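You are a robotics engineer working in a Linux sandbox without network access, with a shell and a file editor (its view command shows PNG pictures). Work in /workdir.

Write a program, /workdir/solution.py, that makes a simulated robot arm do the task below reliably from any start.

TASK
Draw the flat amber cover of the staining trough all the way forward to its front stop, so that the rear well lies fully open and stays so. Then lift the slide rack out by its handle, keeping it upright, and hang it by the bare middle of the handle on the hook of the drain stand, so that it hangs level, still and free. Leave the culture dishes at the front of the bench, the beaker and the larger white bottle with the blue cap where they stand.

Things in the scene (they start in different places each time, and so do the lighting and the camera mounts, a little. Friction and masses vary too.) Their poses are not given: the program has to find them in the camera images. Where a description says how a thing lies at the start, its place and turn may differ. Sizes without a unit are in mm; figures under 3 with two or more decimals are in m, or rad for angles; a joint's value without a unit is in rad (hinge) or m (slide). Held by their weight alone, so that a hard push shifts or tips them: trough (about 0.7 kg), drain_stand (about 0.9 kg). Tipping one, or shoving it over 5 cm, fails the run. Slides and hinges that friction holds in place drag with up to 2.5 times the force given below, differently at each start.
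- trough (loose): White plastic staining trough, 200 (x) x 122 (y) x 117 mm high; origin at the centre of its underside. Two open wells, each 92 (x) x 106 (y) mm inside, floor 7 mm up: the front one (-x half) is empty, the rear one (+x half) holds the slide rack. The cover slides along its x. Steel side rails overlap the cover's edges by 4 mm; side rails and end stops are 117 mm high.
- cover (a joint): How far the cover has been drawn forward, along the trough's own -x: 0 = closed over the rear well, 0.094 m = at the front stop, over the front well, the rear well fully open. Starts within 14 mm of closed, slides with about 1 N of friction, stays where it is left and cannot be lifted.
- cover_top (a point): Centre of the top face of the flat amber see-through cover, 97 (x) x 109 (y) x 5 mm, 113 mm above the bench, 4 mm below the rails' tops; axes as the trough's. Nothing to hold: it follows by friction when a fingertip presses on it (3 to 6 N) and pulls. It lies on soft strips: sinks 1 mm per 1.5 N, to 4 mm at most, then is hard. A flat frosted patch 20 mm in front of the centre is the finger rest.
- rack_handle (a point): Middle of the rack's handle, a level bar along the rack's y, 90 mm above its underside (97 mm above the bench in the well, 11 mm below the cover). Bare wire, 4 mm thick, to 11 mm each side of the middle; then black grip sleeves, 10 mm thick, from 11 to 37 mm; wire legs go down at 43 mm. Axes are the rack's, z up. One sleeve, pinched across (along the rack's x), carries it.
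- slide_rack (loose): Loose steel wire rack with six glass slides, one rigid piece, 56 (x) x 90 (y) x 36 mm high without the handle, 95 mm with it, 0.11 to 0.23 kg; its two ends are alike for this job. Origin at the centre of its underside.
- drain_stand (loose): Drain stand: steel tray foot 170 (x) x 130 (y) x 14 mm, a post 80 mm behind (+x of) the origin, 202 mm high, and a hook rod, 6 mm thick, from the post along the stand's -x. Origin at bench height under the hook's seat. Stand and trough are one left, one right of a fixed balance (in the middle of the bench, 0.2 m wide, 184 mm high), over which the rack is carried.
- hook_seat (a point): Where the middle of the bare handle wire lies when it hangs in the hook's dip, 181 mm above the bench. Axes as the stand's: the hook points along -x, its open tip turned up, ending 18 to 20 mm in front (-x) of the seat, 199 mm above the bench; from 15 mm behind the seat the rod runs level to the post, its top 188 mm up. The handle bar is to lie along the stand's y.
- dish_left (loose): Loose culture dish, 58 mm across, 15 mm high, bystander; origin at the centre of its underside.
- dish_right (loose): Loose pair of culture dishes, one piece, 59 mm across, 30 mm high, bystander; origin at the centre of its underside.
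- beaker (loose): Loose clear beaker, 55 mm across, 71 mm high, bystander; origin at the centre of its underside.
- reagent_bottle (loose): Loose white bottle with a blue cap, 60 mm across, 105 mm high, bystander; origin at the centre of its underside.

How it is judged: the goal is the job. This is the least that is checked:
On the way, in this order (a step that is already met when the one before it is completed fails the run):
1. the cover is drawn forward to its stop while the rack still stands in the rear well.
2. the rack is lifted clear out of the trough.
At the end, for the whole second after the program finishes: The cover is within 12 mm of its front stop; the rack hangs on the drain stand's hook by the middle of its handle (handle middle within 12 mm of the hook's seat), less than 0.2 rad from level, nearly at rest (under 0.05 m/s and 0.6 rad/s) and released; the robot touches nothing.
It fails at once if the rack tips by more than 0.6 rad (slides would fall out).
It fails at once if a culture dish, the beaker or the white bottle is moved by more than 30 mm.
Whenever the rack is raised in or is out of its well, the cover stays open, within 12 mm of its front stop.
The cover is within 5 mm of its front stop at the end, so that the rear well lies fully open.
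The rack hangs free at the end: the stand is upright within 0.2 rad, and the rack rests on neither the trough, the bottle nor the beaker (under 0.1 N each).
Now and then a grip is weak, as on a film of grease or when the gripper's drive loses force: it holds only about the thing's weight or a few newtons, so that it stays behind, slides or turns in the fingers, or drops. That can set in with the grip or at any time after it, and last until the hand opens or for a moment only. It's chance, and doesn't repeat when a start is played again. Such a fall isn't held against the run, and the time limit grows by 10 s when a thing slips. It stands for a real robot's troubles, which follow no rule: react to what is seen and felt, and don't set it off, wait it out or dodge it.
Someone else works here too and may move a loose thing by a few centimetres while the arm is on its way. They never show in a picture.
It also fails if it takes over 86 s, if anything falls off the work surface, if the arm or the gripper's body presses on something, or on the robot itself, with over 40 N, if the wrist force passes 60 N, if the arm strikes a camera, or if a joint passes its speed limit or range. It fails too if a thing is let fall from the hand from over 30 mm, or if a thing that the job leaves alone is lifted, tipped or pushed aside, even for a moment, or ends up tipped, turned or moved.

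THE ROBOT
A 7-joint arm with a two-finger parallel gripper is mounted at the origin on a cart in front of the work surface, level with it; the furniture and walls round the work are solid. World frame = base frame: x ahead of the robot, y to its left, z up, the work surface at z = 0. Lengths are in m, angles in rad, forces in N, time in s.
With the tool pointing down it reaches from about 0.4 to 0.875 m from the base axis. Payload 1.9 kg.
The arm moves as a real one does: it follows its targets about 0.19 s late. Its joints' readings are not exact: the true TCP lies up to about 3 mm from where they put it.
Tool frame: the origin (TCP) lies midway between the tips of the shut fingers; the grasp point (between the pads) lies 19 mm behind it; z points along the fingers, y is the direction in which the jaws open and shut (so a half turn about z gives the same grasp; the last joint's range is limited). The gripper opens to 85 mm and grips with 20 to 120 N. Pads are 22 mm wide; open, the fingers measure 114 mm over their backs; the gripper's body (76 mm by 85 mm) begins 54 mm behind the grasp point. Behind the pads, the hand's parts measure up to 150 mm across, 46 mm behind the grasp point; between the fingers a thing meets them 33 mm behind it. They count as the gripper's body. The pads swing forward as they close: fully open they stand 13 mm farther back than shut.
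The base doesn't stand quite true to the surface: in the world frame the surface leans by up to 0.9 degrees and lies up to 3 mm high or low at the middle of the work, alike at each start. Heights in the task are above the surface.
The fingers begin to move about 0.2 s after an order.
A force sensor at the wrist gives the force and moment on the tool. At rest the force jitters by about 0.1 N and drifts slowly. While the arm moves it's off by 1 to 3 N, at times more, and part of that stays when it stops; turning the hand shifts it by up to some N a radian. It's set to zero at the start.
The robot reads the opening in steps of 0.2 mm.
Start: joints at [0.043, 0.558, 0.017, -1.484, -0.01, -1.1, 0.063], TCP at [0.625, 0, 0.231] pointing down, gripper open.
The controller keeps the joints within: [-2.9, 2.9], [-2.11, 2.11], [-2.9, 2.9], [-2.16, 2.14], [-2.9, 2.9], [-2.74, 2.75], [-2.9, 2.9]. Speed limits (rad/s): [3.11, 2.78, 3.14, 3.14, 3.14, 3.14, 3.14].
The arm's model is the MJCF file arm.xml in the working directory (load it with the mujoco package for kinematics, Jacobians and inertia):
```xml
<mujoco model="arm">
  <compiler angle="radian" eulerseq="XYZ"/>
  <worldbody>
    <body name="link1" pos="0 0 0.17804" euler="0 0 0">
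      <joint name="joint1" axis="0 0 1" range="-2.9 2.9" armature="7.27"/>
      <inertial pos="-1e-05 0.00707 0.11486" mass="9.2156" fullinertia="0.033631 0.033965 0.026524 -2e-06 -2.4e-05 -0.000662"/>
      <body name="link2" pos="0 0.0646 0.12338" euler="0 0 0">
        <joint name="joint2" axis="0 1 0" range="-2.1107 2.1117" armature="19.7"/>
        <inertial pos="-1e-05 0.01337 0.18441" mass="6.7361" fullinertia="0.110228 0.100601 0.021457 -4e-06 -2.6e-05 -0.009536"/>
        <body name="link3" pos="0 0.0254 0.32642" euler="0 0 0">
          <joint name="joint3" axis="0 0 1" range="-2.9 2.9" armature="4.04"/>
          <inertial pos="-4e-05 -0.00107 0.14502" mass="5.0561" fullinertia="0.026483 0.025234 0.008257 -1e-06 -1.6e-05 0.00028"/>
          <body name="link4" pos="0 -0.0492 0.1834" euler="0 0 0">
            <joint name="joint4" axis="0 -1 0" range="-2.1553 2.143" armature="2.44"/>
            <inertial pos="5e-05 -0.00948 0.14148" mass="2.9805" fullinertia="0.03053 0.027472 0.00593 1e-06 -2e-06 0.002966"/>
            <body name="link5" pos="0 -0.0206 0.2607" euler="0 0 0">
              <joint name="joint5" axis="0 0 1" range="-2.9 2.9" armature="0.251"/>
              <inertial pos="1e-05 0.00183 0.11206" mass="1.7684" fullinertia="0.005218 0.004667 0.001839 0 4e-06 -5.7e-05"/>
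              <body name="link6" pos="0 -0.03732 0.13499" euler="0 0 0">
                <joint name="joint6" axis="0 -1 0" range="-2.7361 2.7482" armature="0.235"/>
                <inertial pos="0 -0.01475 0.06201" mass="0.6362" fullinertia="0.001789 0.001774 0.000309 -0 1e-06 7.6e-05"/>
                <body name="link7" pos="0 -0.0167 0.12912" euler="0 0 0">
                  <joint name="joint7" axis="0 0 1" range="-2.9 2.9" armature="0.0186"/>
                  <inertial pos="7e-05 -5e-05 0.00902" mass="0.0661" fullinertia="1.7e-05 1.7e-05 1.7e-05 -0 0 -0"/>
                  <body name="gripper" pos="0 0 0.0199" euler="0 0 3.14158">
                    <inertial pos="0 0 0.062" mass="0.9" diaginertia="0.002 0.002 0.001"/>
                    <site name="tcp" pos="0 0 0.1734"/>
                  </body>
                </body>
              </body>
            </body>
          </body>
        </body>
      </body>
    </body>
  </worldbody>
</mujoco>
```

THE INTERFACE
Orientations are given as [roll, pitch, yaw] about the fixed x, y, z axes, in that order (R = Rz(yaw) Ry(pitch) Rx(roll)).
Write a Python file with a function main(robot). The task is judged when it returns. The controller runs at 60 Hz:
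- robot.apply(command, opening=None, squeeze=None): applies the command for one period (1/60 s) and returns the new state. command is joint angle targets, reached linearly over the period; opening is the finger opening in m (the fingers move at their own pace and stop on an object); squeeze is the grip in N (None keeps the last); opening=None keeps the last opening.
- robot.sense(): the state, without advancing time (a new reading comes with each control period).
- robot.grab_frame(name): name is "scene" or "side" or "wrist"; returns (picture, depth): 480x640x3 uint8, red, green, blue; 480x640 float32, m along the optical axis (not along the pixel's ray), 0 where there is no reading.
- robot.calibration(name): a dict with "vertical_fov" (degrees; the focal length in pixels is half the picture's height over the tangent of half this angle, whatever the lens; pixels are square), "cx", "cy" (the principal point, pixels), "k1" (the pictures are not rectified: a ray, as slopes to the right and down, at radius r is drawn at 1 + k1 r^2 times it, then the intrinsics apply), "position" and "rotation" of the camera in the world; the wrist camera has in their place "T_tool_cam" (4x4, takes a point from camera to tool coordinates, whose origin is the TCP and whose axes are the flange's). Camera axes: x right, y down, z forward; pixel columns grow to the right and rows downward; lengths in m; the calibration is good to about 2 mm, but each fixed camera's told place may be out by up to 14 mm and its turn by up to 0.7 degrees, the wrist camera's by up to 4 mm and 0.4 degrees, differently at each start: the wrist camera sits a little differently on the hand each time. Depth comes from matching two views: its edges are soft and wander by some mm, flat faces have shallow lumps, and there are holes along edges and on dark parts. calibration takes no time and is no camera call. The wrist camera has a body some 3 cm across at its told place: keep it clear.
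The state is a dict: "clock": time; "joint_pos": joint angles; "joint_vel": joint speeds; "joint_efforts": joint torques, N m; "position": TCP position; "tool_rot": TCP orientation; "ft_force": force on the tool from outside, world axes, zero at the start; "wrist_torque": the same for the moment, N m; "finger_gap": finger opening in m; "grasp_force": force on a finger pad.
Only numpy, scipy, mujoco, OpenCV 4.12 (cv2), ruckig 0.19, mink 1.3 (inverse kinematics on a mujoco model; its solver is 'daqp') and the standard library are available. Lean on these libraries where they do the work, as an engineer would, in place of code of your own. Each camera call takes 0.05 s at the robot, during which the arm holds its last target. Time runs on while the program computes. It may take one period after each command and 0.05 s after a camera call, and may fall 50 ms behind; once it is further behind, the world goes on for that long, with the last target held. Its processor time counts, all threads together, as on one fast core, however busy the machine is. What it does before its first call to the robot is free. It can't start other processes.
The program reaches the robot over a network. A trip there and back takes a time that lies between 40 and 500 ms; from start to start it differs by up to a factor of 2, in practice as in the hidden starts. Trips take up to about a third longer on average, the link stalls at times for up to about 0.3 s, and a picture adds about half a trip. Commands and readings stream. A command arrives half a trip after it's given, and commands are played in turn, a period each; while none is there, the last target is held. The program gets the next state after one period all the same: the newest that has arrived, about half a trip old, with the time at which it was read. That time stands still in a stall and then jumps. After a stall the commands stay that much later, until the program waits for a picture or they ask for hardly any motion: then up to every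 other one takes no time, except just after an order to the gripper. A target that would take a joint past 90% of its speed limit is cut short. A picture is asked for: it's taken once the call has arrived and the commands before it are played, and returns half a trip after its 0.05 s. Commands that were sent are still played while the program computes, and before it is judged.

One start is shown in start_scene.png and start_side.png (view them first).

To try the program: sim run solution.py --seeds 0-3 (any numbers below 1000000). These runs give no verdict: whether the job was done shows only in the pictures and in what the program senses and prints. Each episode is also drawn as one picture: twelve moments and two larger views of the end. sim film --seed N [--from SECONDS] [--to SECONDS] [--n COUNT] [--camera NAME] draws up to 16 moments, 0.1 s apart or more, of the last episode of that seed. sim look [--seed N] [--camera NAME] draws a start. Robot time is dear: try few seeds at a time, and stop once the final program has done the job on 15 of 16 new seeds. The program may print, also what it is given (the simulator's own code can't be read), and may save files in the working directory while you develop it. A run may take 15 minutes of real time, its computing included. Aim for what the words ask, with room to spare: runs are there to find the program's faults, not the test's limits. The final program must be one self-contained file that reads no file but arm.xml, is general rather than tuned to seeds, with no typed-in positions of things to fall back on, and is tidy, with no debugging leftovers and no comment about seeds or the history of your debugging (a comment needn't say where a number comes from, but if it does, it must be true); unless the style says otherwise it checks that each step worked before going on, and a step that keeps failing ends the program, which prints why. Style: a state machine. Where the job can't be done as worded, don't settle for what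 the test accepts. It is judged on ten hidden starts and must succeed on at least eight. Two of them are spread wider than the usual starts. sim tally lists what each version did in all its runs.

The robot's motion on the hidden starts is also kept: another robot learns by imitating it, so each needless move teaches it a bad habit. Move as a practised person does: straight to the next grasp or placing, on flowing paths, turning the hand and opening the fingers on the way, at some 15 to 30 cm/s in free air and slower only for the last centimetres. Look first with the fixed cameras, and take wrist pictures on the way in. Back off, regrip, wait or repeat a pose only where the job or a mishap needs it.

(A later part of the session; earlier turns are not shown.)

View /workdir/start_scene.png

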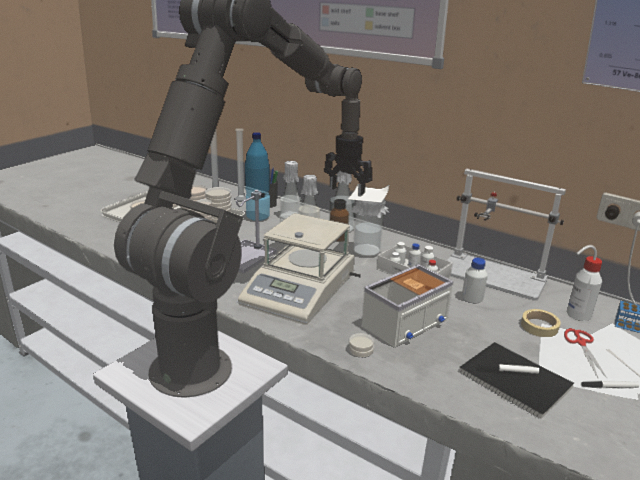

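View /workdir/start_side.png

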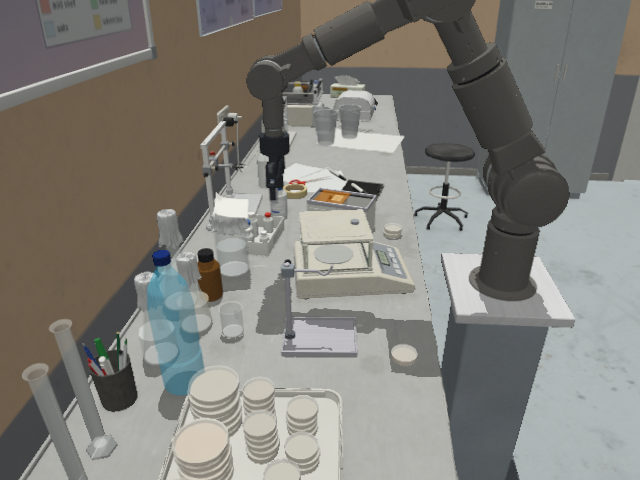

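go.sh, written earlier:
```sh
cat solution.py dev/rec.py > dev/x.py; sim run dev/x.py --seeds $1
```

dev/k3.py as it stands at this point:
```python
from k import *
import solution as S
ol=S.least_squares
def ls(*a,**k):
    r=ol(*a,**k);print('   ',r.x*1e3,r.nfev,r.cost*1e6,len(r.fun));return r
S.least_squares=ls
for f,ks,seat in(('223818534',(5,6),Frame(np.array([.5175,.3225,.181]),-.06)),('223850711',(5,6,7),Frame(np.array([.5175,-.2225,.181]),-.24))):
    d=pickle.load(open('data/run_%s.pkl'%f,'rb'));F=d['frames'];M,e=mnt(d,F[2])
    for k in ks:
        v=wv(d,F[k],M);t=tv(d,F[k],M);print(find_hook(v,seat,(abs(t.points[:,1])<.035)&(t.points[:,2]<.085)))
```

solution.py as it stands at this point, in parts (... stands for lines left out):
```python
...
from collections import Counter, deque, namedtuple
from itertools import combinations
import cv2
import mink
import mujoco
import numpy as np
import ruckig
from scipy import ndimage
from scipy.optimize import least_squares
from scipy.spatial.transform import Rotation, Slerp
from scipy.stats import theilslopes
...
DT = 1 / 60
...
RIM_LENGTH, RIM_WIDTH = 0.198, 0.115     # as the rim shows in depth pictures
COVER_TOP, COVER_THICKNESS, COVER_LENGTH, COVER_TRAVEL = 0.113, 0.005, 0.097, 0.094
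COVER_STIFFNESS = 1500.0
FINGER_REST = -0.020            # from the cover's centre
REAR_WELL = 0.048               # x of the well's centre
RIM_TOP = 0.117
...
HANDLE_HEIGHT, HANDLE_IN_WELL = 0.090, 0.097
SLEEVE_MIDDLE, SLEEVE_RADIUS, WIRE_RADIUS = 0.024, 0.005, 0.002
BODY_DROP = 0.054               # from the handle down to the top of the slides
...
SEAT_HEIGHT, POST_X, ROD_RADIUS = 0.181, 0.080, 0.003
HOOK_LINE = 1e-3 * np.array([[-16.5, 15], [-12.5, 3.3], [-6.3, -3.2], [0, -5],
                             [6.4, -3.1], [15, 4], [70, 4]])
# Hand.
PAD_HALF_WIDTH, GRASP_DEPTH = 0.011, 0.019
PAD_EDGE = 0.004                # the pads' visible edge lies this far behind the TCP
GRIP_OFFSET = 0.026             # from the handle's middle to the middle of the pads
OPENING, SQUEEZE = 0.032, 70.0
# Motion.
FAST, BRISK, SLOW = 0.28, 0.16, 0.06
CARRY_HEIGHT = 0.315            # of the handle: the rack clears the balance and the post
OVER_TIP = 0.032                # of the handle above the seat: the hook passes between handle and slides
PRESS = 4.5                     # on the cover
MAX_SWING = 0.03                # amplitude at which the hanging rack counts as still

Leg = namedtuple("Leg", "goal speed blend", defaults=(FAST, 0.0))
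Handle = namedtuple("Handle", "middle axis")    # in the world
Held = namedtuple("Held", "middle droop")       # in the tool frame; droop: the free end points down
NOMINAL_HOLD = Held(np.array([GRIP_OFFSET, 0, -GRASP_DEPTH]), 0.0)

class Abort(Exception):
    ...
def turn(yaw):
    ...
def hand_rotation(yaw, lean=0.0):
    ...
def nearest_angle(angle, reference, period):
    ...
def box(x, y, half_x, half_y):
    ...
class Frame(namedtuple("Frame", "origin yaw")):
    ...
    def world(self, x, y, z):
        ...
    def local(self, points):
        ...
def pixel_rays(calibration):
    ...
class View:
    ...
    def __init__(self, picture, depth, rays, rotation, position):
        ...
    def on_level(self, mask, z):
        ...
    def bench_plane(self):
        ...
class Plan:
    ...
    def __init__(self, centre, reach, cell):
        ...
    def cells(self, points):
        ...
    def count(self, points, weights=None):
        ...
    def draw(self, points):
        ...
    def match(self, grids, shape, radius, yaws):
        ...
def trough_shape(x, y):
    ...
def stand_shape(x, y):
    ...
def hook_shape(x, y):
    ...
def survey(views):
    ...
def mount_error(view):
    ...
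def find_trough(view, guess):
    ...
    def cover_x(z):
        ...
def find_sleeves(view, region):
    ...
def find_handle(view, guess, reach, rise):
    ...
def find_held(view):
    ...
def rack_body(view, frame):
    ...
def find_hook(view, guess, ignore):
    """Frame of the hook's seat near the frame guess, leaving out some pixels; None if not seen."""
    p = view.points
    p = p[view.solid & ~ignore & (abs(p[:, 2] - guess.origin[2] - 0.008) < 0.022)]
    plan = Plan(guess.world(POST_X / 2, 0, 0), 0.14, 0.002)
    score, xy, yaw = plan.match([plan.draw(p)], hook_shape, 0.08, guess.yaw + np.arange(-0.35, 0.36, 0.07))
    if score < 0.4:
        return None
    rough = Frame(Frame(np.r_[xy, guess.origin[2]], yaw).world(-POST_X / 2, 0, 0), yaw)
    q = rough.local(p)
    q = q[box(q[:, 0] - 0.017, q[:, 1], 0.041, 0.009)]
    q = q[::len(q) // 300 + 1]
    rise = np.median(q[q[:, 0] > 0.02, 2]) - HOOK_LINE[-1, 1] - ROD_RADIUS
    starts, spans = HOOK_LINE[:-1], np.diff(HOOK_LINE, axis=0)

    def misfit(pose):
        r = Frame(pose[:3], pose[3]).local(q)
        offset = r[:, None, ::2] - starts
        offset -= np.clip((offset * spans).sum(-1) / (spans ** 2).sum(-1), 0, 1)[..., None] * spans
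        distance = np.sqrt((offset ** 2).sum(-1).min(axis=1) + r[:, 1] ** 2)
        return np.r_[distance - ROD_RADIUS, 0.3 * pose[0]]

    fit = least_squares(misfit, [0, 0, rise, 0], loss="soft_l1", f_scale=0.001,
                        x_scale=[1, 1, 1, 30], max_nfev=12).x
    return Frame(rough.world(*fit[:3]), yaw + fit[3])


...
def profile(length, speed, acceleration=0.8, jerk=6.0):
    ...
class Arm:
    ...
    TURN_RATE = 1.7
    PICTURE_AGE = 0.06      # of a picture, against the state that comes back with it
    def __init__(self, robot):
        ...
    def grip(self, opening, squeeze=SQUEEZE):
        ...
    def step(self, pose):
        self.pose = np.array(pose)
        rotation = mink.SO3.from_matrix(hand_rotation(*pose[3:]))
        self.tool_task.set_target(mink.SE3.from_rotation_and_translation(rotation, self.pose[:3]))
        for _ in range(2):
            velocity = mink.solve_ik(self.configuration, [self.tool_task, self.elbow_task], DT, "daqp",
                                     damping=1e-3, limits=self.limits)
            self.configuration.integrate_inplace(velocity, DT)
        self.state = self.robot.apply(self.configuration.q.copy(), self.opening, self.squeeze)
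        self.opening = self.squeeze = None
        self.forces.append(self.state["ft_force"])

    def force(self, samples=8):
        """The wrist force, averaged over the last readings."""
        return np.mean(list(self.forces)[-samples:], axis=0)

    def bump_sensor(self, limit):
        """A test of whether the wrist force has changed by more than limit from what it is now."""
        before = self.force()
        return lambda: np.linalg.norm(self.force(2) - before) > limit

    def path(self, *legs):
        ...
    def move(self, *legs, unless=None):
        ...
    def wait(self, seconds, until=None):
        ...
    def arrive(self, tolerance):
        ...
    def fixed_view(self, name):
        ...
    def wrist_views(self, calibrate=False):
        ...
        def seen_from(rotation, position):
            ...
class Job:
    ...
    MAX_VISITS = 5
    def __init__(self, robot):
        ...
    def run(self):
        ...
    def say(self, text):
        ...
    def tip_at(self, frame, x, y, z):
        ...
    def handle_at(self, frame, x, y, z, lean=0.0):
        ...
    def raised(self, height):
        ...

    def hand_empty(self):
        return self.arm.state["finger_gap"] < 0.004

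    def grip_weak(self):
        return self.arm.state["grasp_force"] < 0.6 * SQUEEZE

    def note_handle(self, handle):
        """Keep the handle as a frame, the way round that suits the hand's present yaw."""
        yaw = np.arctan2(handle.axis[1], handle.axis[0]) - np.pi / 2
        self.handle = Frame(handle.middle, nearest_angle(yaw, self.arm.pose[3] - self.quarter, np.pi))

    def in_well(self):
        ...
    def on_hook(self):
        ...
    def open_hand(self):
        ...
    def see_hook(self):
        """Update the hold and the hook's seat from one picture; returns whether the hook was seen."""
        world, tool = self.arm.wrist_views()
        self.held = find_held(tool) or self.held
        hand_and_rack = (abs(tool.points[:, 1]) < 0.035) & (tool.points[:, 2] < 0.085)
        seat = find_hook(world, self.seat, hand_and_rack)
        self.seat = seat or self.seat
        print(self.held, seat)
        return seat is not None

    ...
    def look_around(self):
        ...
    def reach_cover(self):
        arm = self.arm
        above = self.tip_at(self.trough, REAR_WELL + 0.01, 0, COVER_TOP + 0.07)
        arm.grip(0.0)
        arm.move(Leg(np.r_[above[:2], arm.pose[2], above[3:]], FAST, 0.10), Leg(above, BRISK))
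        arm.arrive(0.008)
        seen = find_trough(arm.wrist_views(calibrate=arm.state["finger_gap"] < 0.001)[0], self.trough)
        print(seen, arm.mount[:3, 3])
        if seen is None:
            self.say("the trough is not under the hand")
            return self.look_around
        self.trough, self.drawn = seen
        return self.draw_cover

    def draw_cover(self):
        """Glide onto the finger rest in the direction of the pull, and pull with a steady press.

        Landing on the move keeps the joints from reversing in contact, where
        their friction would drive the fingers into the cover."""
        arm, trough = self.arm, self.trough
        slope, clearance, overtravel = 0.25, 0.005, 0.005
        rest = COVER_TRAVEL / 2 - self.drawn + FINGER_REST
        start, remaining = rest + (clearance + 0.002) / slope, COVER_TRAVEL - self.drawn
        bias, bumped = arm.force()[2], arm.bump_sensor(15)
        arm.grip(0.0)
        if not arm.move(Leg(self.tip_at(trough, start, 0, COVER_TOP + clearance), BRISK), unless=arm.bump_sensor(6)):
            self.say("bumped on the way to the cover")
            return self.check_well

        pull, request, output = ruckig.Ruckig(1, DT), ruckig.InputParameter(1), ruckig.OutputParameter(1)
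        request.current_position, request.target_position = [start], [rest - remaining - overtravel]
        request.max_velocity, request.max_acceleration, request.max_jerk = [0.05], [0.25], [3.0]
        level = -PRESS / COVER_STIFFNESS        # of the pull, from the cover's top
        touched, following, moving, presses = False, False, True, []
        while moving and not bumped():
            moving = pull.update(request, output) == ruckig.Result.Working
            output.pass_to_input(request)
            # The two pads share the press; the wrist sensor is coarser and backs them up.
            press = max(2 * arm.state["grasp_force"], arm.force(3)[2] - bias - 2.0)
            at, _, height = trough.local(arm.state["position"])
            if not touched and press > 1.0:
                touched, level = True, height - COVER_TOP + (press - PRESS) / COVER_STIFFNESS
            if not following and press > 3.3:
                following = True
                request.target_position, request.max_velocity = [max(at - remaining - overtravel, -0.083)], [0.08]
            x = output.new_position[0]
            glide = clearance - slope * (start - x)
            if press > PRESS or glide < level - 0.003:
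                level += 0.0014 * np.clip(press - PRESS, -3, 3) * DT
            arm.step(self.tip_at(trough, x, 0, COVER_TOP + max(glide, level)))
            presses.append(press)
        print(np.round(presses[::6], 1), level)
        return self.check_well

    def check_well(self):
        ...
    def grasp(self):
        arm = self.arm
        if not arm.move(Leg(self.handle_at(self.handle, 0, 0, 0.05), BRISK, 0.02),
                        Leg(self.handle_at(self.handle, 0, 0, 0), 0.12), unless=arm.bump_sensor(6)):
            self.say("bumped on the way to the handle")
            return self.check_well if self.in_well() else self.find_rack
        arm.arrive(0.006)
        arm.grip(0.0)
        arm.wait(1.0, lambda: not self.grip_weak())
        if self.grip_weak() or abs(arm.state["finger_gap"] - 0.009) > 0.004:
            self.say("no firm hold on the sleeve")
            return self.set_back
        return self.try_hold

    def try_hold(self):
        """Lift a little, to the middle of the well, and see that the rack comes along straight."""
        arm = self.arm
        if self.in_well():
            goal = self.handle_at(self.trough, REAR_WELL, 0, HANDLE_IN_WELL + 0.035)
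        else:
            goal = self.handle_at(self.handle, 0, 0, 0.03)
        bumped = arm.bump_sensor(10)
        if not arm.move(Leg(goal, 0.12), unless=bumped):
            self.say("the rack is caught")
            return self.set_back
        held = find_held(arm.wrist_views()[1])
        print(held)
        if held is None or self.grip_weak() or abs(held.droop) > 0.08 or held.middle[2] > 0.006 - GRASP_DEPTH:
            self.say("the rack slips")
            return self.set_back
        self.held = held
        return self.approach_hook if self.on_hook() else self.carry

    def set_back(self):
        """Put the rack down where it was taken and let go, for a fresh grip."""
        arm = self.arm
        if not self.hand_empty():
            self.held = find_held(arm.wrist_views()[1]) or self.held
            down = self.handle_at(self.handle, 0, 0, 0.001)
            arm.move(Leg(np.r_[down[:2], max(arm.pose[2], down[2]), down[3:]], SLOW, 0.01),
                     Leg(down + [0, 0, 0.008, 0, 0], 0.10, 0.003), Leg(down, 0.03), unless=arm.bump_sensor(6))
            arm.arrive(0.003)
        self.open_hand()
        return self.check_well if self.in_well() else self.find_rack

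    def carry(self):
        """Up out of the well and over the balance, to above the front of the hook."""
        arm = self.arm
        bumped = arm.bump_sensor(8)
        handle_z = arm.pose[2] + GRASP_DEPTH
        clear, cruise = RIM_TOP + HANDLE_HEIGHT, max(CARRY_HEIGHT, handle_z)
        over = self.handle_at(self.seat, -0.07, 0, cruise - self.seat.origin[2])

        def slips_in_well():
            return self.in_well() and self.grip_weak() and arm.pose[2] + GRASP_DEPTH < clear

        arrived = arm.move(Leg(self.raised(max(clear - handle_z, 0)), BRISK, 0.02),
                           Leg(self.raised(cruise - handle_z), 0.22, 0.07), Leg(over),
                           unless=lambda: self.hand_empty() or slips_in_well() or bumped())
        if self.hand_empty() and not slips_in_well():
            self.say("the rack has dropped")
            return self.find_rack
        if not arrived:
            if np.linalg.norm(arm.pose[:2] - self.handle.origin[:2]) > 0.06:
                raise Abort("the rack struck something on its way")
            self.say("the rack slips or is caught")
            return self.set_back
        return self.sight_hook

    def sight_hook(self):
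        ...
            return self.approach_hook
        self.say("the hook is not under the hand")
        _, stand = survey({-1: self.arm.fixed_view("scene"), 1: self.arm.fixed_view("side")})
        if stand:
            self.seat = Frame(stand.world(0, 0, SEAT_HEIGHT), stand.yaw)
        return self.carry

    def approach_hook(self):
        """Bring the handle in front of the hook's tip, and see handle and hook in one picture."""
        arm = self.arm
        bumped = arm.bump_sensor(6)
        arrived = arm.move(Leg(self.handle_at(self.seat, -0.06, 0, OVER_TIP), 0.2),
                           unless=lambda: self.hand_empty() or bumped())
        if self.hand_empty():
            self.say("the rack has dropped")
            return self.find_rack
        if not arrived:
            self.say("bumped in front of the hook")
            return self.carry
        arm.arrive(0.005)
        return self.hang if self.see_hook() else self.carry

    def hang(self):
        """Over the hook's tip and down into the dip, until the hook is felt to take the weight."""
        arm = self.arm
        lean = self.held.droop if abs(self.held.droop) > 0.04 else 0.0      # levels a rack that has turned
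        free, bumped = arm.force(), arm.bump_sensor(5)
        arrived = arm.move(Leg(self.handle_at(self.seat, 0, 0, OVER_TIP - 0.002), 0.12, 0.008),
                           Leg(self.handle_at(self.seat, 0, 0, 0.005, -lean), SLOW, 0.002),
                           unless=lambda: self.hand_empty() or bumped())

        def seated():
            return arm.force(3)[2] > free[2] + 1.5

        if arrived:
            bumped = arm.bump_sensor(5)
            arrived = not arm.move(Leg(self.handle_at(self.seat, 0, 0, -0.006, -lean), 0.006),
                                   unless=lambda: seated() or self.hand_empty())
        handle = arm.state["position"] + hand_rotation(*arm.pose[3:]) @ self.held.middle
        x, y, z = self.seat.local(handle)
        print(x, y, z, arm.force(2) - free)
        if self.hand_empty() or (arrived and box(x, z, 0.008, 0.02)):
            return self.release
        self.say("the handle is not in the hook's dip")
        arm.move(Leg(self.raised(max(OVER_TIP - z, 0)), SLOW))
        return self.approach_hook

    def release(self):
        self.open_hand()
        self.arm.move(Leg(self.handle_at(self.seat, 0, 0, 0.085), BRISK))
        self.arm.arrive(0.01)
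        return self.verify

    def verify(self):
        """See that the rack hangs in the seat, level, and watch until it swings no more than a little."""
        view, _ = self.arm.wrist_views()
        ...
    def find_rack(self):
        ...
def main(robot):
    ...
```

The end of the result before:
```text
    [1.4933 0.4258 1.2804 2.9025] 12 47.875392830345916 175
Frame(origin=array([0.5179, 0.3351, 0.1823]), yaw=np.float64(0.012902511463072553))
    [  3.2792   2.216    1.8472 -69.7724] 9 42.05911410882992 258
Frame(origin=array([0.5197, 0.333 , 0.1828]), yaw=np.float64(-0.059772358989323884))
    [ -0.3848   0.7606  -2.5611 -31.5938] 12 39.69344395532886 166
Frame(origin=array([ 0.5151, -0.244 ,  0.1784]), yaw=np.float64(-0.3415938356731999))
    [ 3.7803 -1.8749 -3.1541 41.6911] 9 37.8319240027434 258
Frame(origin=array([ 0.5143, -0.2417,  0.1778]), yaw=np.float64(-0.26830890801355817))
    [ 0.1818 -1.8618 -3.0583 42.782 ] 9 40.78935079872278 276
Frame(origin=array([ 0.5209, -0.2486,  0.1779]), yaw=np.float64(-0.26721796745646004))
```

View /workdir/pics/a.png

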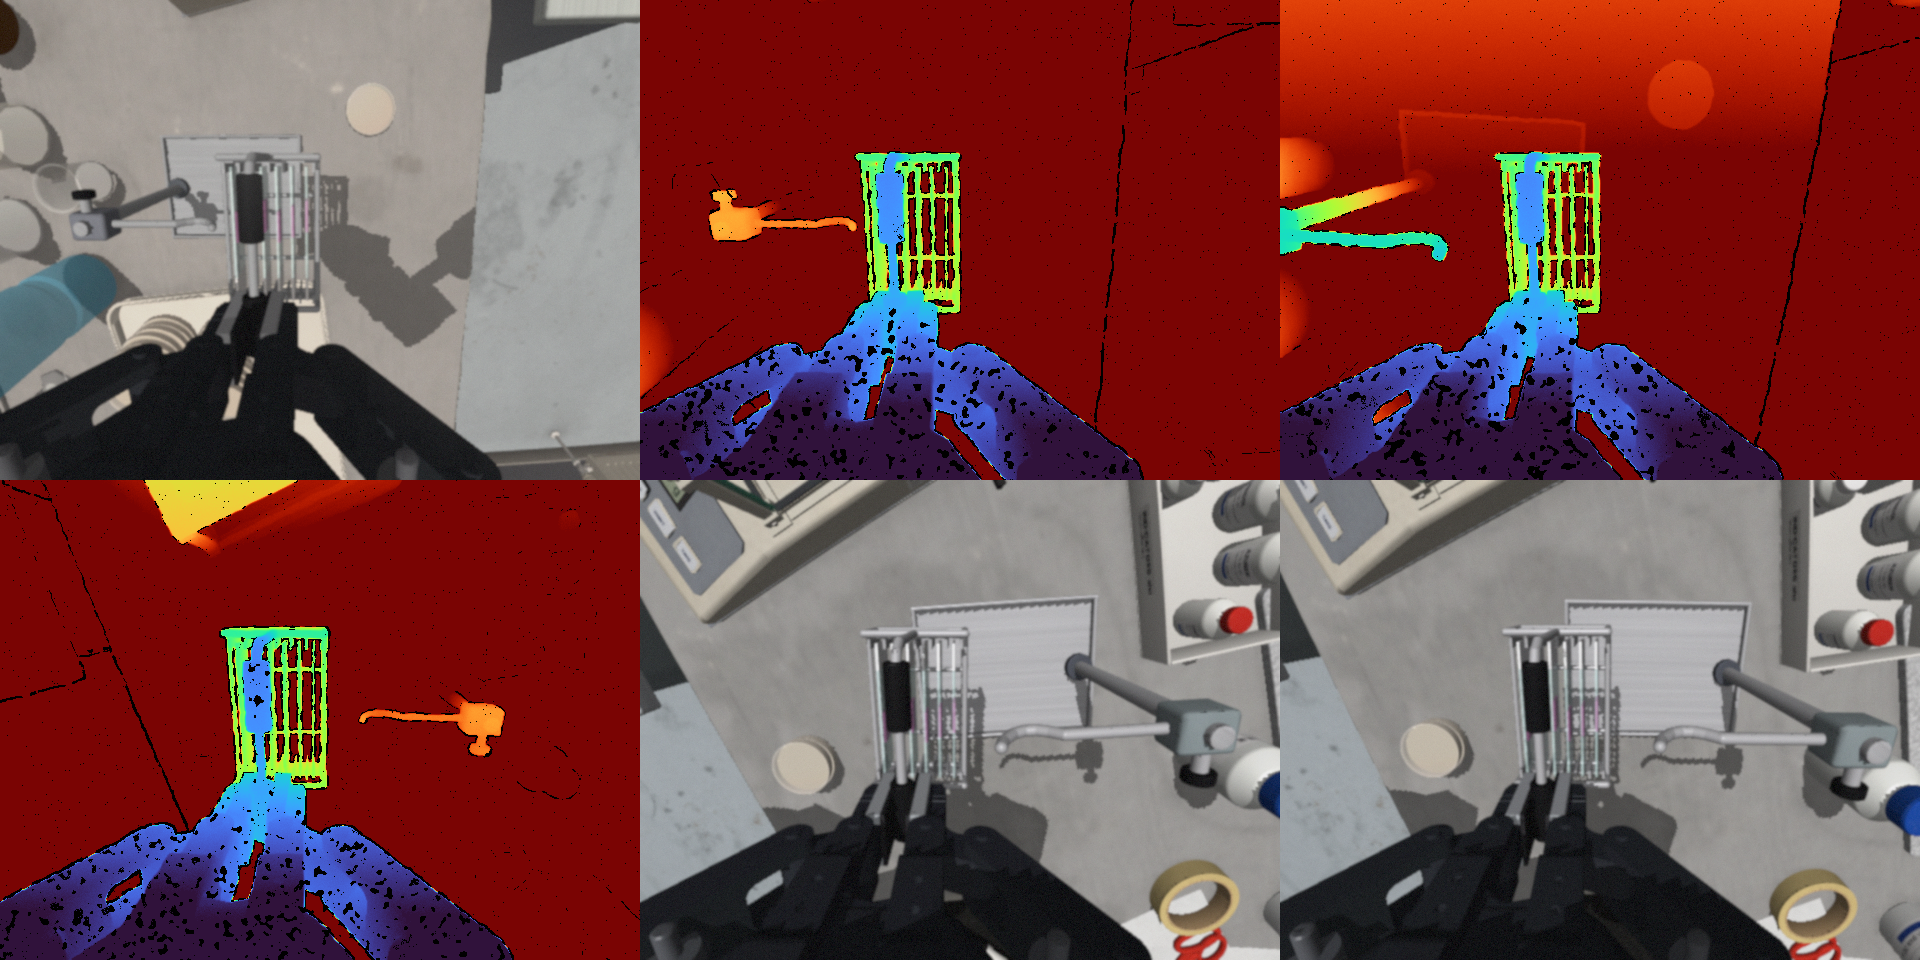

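```bash
cd /workdir; python - <<'E'
s=open('solution.py').read()
def R(a,b):
    global s
    assert s.count(a)==1,a
    s=s.replace(a,b)
def B(a,b,new):
    global s
    i=s.index(a);j=s.index(b,i);s=s[:i]+new+s[j:]
B("    if score < 0.4:\n        return None\n    rough = Frame(Frame","# -----",'''    if score < 0.3:
        return None
    rough = Frame(Frame(np.r_[xy, guess.origin[2]], yaw).world(-POST_X / 2, 0, 0), yaw)
    x, y, _ = rough.local(p).T
    rod = box(x - 0.017, y, 0.041, 0.009)
    level = rod & (x > 0.018)
    if level.sum() < 20:
        return None
    height = np.median(p[level, 2]) - HOOK_LINE[-1, 1] - ROD_RADIUS
    p = p[rod][::rod.sum() // 300 + 1]
    starts, spans = HOOK_LINE[:-1], np.diff(HOOK_LINE, axis=0)

    def misfit(pose):
        q = Frame(pose[:3], pose[3]).local(p)
        offset = q[:, None, ::2] - starts
        offset -= np.clip((offset * spans).sum(-1) / (spans ** 2).sum(-1), 0, 1)[..., None] * spans
        distance = np.sqrt((offset ** 2).sum(-1).min(axis=1) + q[:, 1] ** 2)
        return np.r_[distance - ROD_RADIUS, 0.3 * rough.local(pose[:3])[0]]

    fit = least_squares(misfit, [*rough.origin[:2], height, yaw], loss="soft_l1", f_scale=0.001,
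                        x_scale=[1, 1, 1, 30], max_nfev=15)
    return Frame(fit.x[:3], fit.x[3]) if np.median(abs(fit.fun)) < 0.001 else None


''')
B("    def bump_sensor","    def path","")
B("    def move(","    def wait(",'''    def move(self, *legs, bump=BUMP, unless=None):
        """Follow the legs; returns whether their end was reached.

        The arm recoils if the wrist force changes by more than bump, and brakes if unless() turns true."""
        before = self.force()
        for pose in self.path(*legs):
            stride = pose - self.pose
            self.step(pose)
            if np.linalg.norm(self.force(2) - before) > bump:
                self.recoil()
                return False
            if unless and unless():
                for share in np.linspace(1, 0, 8)[1:]:
                    self.step(self.pose + share * stride)
                return False
        return True

    def recoil(self):
        """Take the target, which runs ahead of the arm, quickly back to where the arm is."""
        start, back = self.pose, np.r_[self.state["position"] - self.pose[:3], 0, 0]
        length = np.linalg.norm(back) + 1e-5
        for covered in profile(length, 0.4, 8.0, 400.0):
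            self.step(start + back * covered / length)
        self.wait(0.3)

''')
R("MAX_SWING =","BUMP = 9.0                      # change of wrist force that ends a move\nMAX_SWING =")
R("self.robot.apply(self.configuration.q.copy()","self.robot.apply(self.configuration.q.copy()")
R("        bias, bumped = arm.force()[2], arm.bump_sensor(15)\n","        free = arm.force()\n")
R("BRISK), unless=arm.bump_sensor(6)):\n            self.say(\"bumped on the way to the cover","BRISK), bump=6):\n            self.say(\"bumped on the way to the cover")
R("while moving and not bumped():","while moving and np.linalg.norm(arm.force(2) - free) < 20:")
R("- bias - 2.0","- free[2] - 2.0")
R("0.25, 0.005, 0.005","0.25, 0.005, 0.002")
R("0.12), unless=arm.bump_sensor(6)):","0.12), bump=6):")
R("        bumped = arm.bump_sensor(10)\n        if not arm.move(Leg(goal, 0.12), unless=bumped):","        if not arm.move(Leg(goal, 0.12), bump=12):")
R("HANDLE_IN_WELL + 0.035)","HANDLE_IN_WELL + 0.03)")
R("Leg(down, 0.03), unless=arm.bump_sensor(6))","Leg(down, 0.03), bump=6)")
R("        bumped = arm.bump_sensor(8)\n","")
R("unless=lambda: self.hand_empty() or slips_in_well() or bumped())","unless=lambda: self.dropped() or slips_in_well())")
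R("self.handle_at(self.seat, -0.07, 0, cruise","self.handle_at(self.seat, -IN_FRONT, 0, cruise")
R("OVER_TIP = 0.032 ","IN_FRONT = 0.07                 # of the seat, where the rack comes down to hook height\nOVER_TIP = 0.032 ")
R('''    def note_handle(self''','''    def dropped(self):
        """Watch the carried rack: squeeze harder when the grip weakens; true once the hand is empty."""
        if self.grip_weak():
            self.arm.grip(None, MAX_SQUEEZE)
        return self.hand_empty()

    def note_handle(self''')
R("OPENING, SQUEEZE = 0.032, 70.0","OPENING, SQUEEZE, MAX_SQUEEZE = 0.032, 70.0, 120.0")
R('''        hand_and_rack = (abs(tool.points[:, 1]) < 0.035) & (tool.points[:, 2] < 0.085)
        seat = find_hook(world, self.seat, hand_and_rack)
''','''        x, y, z = tool.points.T
        hand_and_handle = (z < -0.042) | ((abs(y) < 0.009) & (z < 0.05)) | (box(x, y, 0.013, 0.022) & (z < 0.002))
        seat = find_hook(world, self.seat, hand_and_handle)
''')
B("    def approach_hook","    def release",'''    def approach_hook(self):
        """Bring the handle in front of the hook's tip, and see handle and hook in one picture."""
        arm = self.arm
        arrived = arm.move(Leg(self.handle_at(self.seat, -IN_FRONT, 0, OVER_TIP), BRISK), bump=6, unless=self.dropped)
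        if self.hand_empty():
            self.say("the rack has dropped")
            return self.find_rack
        if not arrived:
            self.say("bumped in front of the hook")
            return self.carry
        arm.arrive(0.006)
        return self.hang if self.see_hook() else self.carry

    def hang(self):
        """Over the hook's tip and down into the dip, until the hook is felt to take the weight."""
        arm = self.arm
        lean = -self.held.droop if abs(self.held.droop) > 0.04 else 0.0     # levels a rack that has turned
        free = arm.force()[2]

        def seated():
            return arm.force(3)[2] > free + 2.3

        if arm.move(Leg(self.handle_at(self.seat, 0, 0, OVER_TIP - 0.002), 0.13, 0.008),
                    Leg(self.handle_at(self.seat, 0, 0, 0.003, lean), 0.04, 0.001), bump=5, unless=self.dropped):
            arm.move(Leg(self.handle_at(self.seat, 0, 0, -0.004, lean), 0.007), unless=seated)
        print(arm.force(2)[2] - free)
        return self.check_seat

    def check_seat(self):
        """See that the bare middle lies in the dip before letting go; the stand may have been moved."""
        arm = self.arm
        if self.hand_empty():
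            self.say("the rack has left the hand")
            return self.release
        seen = self.see_hook()
        x, y, z = self.seat.local(arm.state["position"] + hand_rotation(*arm.pose[3:]) @ self.held.middle)
        print(x, y, z)
        if seen and box(x, y, 0.005, 0.003) and z < 0.004:
            return self.release
        self.say("the handle is not in the hook's dip")
        arm.move(Leg(self.raised(max(OVER_TIP - z, 0)), SLOW), bump=15)
        return self.hang if seen and box(x, y, 0.045, 0.008) else self.approach_hook

''')
R("        self.arm.move(Leg(self.handle_at(self.seat, 0, 0, 0.085), BRISK))","        self.arm.move(Leg(self.handle_at(self.seat, 0, 0, 0.085), BRISK), bump=25)")
R("Leg(np.r_[above[:2], arm.pose[2], above[3:]], FAST, 0.10), Leg(above, BRISK))","Leg(np.r_[above[:2], arm.pose[2], above[3:]], FAST, 0.10), Leg(above, BRISK), bump=15)")
R("unless=lambda: self.dropped() or slips_in_well())","bump=12, unless=lambda: self.dropped() or slips_in_well())")
open('solution.py','w').write(s)
E
sed -i 's/(abs(t.points\[:,1\])<.035)&(t.points\[:,2\]<.085)/(t.points[:,2]<-.042)|((abs(t.points[:,1])<.009)\&(t.points[:,2]<.05))|(box(*t.points.T[:2],.013,.022)\&(t.points[:,2]<.002))/' dev/k3.py; python dev/k3.py; sh dev/go.sh 2-5
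```

```text
    [517.9197 335.1422 182.2805  12.9051] 13 47.87539143184593 175
Frame(origin=array([0.5179, 0.3351, 0.1823]), yaw=np.float64(0.012905130424576673))
    [519.6869 332.9501 182.8472 -59.7722] 9 42.05911411289166 258
Frame(origin=array([0.5197, 0.333 , 0.1828]), yaw=np.float64(-0.05977217595575975))
    [ 515.1263 -243.9641  178.439  -341.6032] 14 39.69344263327709 166
Frame(origin=array([ 0.5151, -0.244 ,  0.1784]), yaw=np.float64(-0.3416031834715709))
    [ 514.2883 -241.7445  177.8459 -268.3089] 9 37.831924002583804 258
Frame(origin=array([ 0.5143, -0.2417,  0.1778]), yaw=np.float64(-0.2683089084249989))
    [ 520.8654 -248.6343  177.9417 -267.218 ] 9 40.789350798447344 276
Frame(origin=array([ 0.5209, -0.2486,  0.1779]), yaw=np.float64(-0.2672179717765965))
seed 2: ran (21.43 s, 0.55 s of it while the program computed)
  peaks (forces smoothed over 0.04 s; joint_speed as a share of its limit): {'wrist_N': 26.84, 'joint_speed': 0.21}; upsets: ['drain_stand was moved 19 mm at 14.6 s']
  printed:
      0.0 s  look_around
    Frame(origin=array([0.5125, 0.3425, 0.    ]), yaw=np.float64(-0.23999999999999932)) Frame(origin=array([ 0.5175, -0.2225,  0.    ]), yaw=np.float64(-0.23999999999999932))
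      0.0 s  reach_cover
    (Frame(origin=array([4.97017111e-01, 3.31929347e-01, 2.60378122e-05]), yaw=np.float64(-0.24653916046353683)), np.float64(-0.0009823823329002737)) [ 0.08028579  0.02123267 -0.14161363]
      2.3 s  draw_cover
    [0.  0.  0.  0.  0.  1.4 2.5 2.3 2.8 3.6 4.  4.  4.3 4.4 4.4 4.4 4.5 4.5
     4.6 4.6 4.6 4.5] -0.0020086812572195703
      5.3 s  check_well
    (Frame(origin=array([ 0.4910541 ,  0.33266633, -0.00063332]), yaw=np.float64(-0.23828507076428437)), np.float64(0.09551870991980646))
    [ 0.05166172 -0.00048751  0.09714956] -0.007152314063656379 [0.24298029 0.97002982 0.00165283]
      6.7 s  grasp
      8.1 s  try_hold
    Held(middle=array([ 0.02626634, -0.00034959, -0.01849413]), droop=np.float64(0.004802931622263885))
      8.7 s  carry
     12.0 s  sight_hook
    Held(middle=array([ 0.02697086, -0.00030202, -0.01108713]), droop=np.float64(0.15524665454154843)) Frame(origin=array([ 0.51500912, -0.24250876,  0.17801789]), yaw=np.float64(-0.2506514948007719))
     12.1 s  approach_hook
    Held(middle=array([ 0.02696736, -0.00035   , -0.01072315]), droop=np.float64(0.143919305834254)) Frame(origin=array([ 0.51453614, -0.2417516 ,  0.17822891]), yaw=np.float64(-0.258242024595323))
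     13.4 s  hang
    1.2122422113509992
     15.1 s  check_seat
    Held(middle=array([ 0.0269931 , -0.00049668, -0.01094548]), droop=np.float64(0.15483754710421432)) Frame(origin=array([ 0.53400407, -0.25139238,  0.17754   ]), yaw=np.float64(-0.2603207041536905))
    -0.021026352335803467 0.007228612282548395 0.016329184572189986
     15.2 s  the handle is not in the hook's dip
     15.8 s  hang
    6.615868423366554
     18.1 s  check_seat
    Held(middle=array([ 0.02721776, -0.00039231, -0.01149587]), droop=np.float64(0.12558104384075394)) Frame(origin=array([ 0.53373542, -0.25098051,  0.1774512 ]), yaw=np.float64(-0.26546766170961494))
    0.0024679327480286862 -0.0008289997951567922 -0.0010277011912103173
     18.2 s  release
     19.5 s  verify
    [ 2.39374550e-03 -1.89513608e-03 -4.44098473e-05] [ 1.45866682e-01  9.89304100e-01 -5.55569988e-04]
    swing [0.01353776 0.01433194]
     20.0 s  done: the cover is open and the rack hangs on the hook
    data/run_224062556.pkl
seed 3: ran (20.23 s, 0.46 s of it while the program computed)
  peaks (forces smoothed over 0.04 s; joint_speed as a share of its limit): {'wrist_N': 11.52, 'joint_speed': 0.6}; upsets: ['drain_stand was moved 25 mm at 13.2 s']
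  printed:
      0.0 s  look_around
    Frame(origin=array([ 0.4075, -0.2725,  0.    ]), yaw=np.float64(0.06000000000000094)) Frame(origin=array([0.4175, 0.3075, 0.    ]), yaw=np.float64(-0.23999999999999932))
      0.0 s  reach_cover
    (Frame(origin=array([ 0.41285562, -0.28177424, -0.00373972]), yaw=np.float64(0.052445340250672476)), np.float64(0.007501454284234987)) [ 0.07725494  0.02158277 -0.14035569]
      2.4 s  draw_cover
    [0.  0.  0.  0.  0.  0.  0.9 1.1 1.6 2.9 3.9 4.2 4.2 4.4 4.5 4.5 4.4 4.4
     4.4 4.5 4.5 4.4] -0.0027987600368986963
      5.3 s  check_well
    (Frame(origin=array([ 0.40591992, -0.28312558, -0.00394754]), yaw=np.float64(0.057906518293398226)), np.float64(0.0952860583364274))
    [ 0.04402624 -0.00091159  0.09681084] -0.011590080953656004 [-0.04629902  0.99890906 -0.00609038]
      6.8 s  grasp
      8.2 s  try_hold
    Held(middle=array([ 0.02600025, -0.00058242, -0.01793508]), droop=np.float64(-0.0024860743863271604))
      8.9 s  carry
     12.5 s  sight_hook
    Held(middle=array([ 0.02588183, -0.00050172, -0.01814446]), droop=np.float64(-0.0020454367623871992)) Frame(origin=array([0.41505011, 0.3103331 , 0.18151913]), yaw=np.float64(-0.18436614504489904))
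     12.7 s  approach_hook
    Held(middle=array([ 0.02588183, -0.00050172, -0.01814446]), droop=np.float64(-0.0020454367623871992)) Frame(origin=array([0.40268122, 0.3321616 , 0.182793  ]), yaw=np.float64(-0.20209390989543818))
     14.0 s  hang
    6.853720811780418
     16.3 s  check_seat
    Held(middle=array([ 0.02591803, -0.00064494, -0.01839175]), droop=np.float64(-0.034243701568359056)) Frame(origin=array([0.40268073, 0.3319289 , 0.18244068]), yaw=np.float64(-0.20461819806548368))
    -2.4879263503058e-05 0.0005775714226545308 -0.0015448926429507126
     16.5 s  release
     17.8 s  verify
    [ 8.52456558e-05  8.17854996e-04 -4.65907593e-04] [0.20175036 0.97939336 0.00924271]
    swing [0.00228777 0.03215806]
    swing [0.00228777 0.03215806]
    swing [0.00673874 0.02727618]
     18.9 s  done: the cover is open and the rack hangs on the hook
    data/run_224051091.pkl
seed 4: ran (19.42 s, 0.51 s of it while the program computed)
  peaks (forces smoothed over 0.04 s; joint_speed as a share of its limit): {'wrist_N': 9.45, 'joint_speed': 0.31}
  printed:
      0.0 s  look_around
    Frame(origin=array([0.5325, 0.2675, 0.    ]), yaw=np.float64(-0.23999999999999932)) Frame(origin=array([ 0.5075, -0.3425,  0.    ]), yaw=np.float64(-0.17999999999999927))
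      0.0 s  reach_cover
    (Frame(origin=array([0.52781241, 0.26948423, 0.00070911]), yaw=np.float64(-0.24630409211343185)), np.float64(0.0015181898337838298)) [ 0.07696672  0.0219189  -0.14586597]
      2.1 s  draw_cover
    [0.  0.  0.  0.  0.  0.  0.9 0.6 1.2 2.5 3.6 4.  4.  4.  3.9 4.3 5.4 5.4
     5.1 5.  4.9 4.9 4.6] -0.0028042013598026327
      5.1 s  check_well
    (Frame(origin=array([0.52166923, 0.27053977, 0.00060978]), yaw=np.float64(-0.23428513857254424)), np.float64(0.0954894677546547))
    [0.04990707 0.00291187 0.096714  ] -0.018257824657663846 [ 0.24985815  0.96824559 -0.00844867]
      6.6 s  grasp
      8.0 s  try_hold
    Held(middle=array([ 0.02546933, -0.00053646, -0.01840676]), droop=np.float64(0.0057057363018407055))
      8.7 s  carry
     12.2 s  sight_hook
    Held(middle=array([ 0.02555373, -0.00045262, -0.01832125]), droop=np.float64(0.007974714932654918)) Frame(origin=array([ 0.50506953, -0.35258063,  0.17752584]), yaw=np.float64(-0.1850933261649453))
     12.3 s  approach_hook
    Held(middle=array([ 0.02559396, -0.00053258, -0.01830929]), droop=np.float64(0.0018369408044282129)) Frame(origin=array([ 0.50552077, -0.35223157,  0.17811677]), yaw=np.float64(-0.18901272596939184))
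     13.6 s  hang
    6.689223219987296
     16.1 s  check_seat
    Held(middle=array([ 0.02563673, -0.00058979, -0.0190309 ]), droop=np.float64(-0.017499202502685256)) Frame(origin=array([ 0.50499143, -0.35243994,  0.17789207]), yaw=np.float64(-0.18900376618799425))
    0.0005566326809847862 3.1469620373026394e-05 -0.0009138724508341578
     16.2 s  release
     17.5 s  verify
    [ 0.000856   -0.00020866 -0.00035653] [ 0.18180632  0.98332673 -0.00387359]
    swing [0.00599606 0.01158721]
     18.1 s  done: the cover is open and the rack hangs on the hook
    data/run_224051422.pkl
seed 5: ran (24.23 s, 0.41 s of it while the program computed)
  peaks (forces smoothed over 0.04 s; joint_speed as a share of its limit): {'wrist_N': 5.53, 'joint_speed': 0.46}
  printed:
      0.0 s  look_around
    Frame(origin=array([ 0.4975, -0.3725,  0.    ]), yaw=np.float64(-0.11999999999999922)) Frame(origin=array([0.5425, 0.2625, 0.    ]), yaw=np.float64(-0.23999999999999932))
      0.0 s  reach_cover
    (Frame(origin=array([ 0.49502571, -0.37971141, -0.00405927]), yaw=np.float64(-0.12963657663127903)), np.float64(-0.0016771863497332604)) [ 0.07437586  0.02068212 -0.14340426]
      2.7 s  draw_cover
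    [0.  0.  0.  0.  0.  0.  0.  0.  0.  0.8 2.3 3.3 3.7 3.8 4.1 4.6 4.9 4.9
     4.8 4.8 4.8 4.8 4.8 4.7] -0.003246658035321518
      5.8 s  check_well
    (Frame(origin=array([ 0.44179144, -0.37430307, -0.00492867]), yaw=np.float64(-0.12370787137391556)), np.float64(0.04244987419024766))
      7.4 s  the cover is 52 mm short of its stop
      7.4 s  draw_cover
    [0.  0.  0.  0.  0.  0.  0.  0.  1.3 2.9 3.6 3.8 4.  4.4 4.7 4.6 4.5 4.4] -0.002406820845413985
     10.1 s  check_well
    (Frame(origin=array([ 0.40566169, -0.36843621, -0.00484187]), yaw=np.float64(-0.11797528788659237)), np.float64(0.06232963872100895))
     11.5 s  the cover is 32 mm short of its stop
     11.5 s  draw_cover
    [0.  0.  0.  0.  0.  0.  0.  0.  1.5 3.  3.9 4.  4.1 4.3 4.4] -0.0024225657439111313
     13.9 s  check_well
    (Frame(origin=array([ 0.38131256, -0.36489083, -0.00480806]), yaw=np.float64(-0.11409822353706191)), np.float64(0.07145100123730501))
     15.4 s  the cover is 23 mm short of its stop
     15.4 s  draw_cover
    [0.  0.  0.  0.  0.  0.  0.  0.  1.3 2.9 3.7 3.9 4.  4.2] -0.0024510178686941537
     17.7 s  check_well
    (Frame(origin=array([ 0.36459018, -0.36215324, -0.00477985]), yaw=np.float64(-0.10838200010020158)), np.float64(0.07915080282037211))
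     19.1 s  the cover is 15 mm short of its stop
     19.1 s  draw_cover
    [0.  0.  0.  0.  0.  0.  0.  0.  1.5 3.  3.9 3.9 3.9] -0.002400898758347668
     21.3 s  check_well
    (Frame(origin=array([ 0.35919545, -0.36137072, -0.00474472]), yaw=np.float64(-0.10987158969502953)), np.float64(0.09078900614180627))
     22.7 s  the cover is 3 mm short of its stop
     22.7 s  giving up: the step 'draw_cover' keeps failing
    data/run_224047495.pkl
seed 2 drawn, picture: /workdir/pics/film_19_2.png
seed 3 drawn, picture: /workdir/pics/film_19_3.png
seed 4 drawn, picture: /workdir/pics/film_19_4.png
seed 5 drawn, picture: /workdir/pics/film_19_5.png
4 run
```

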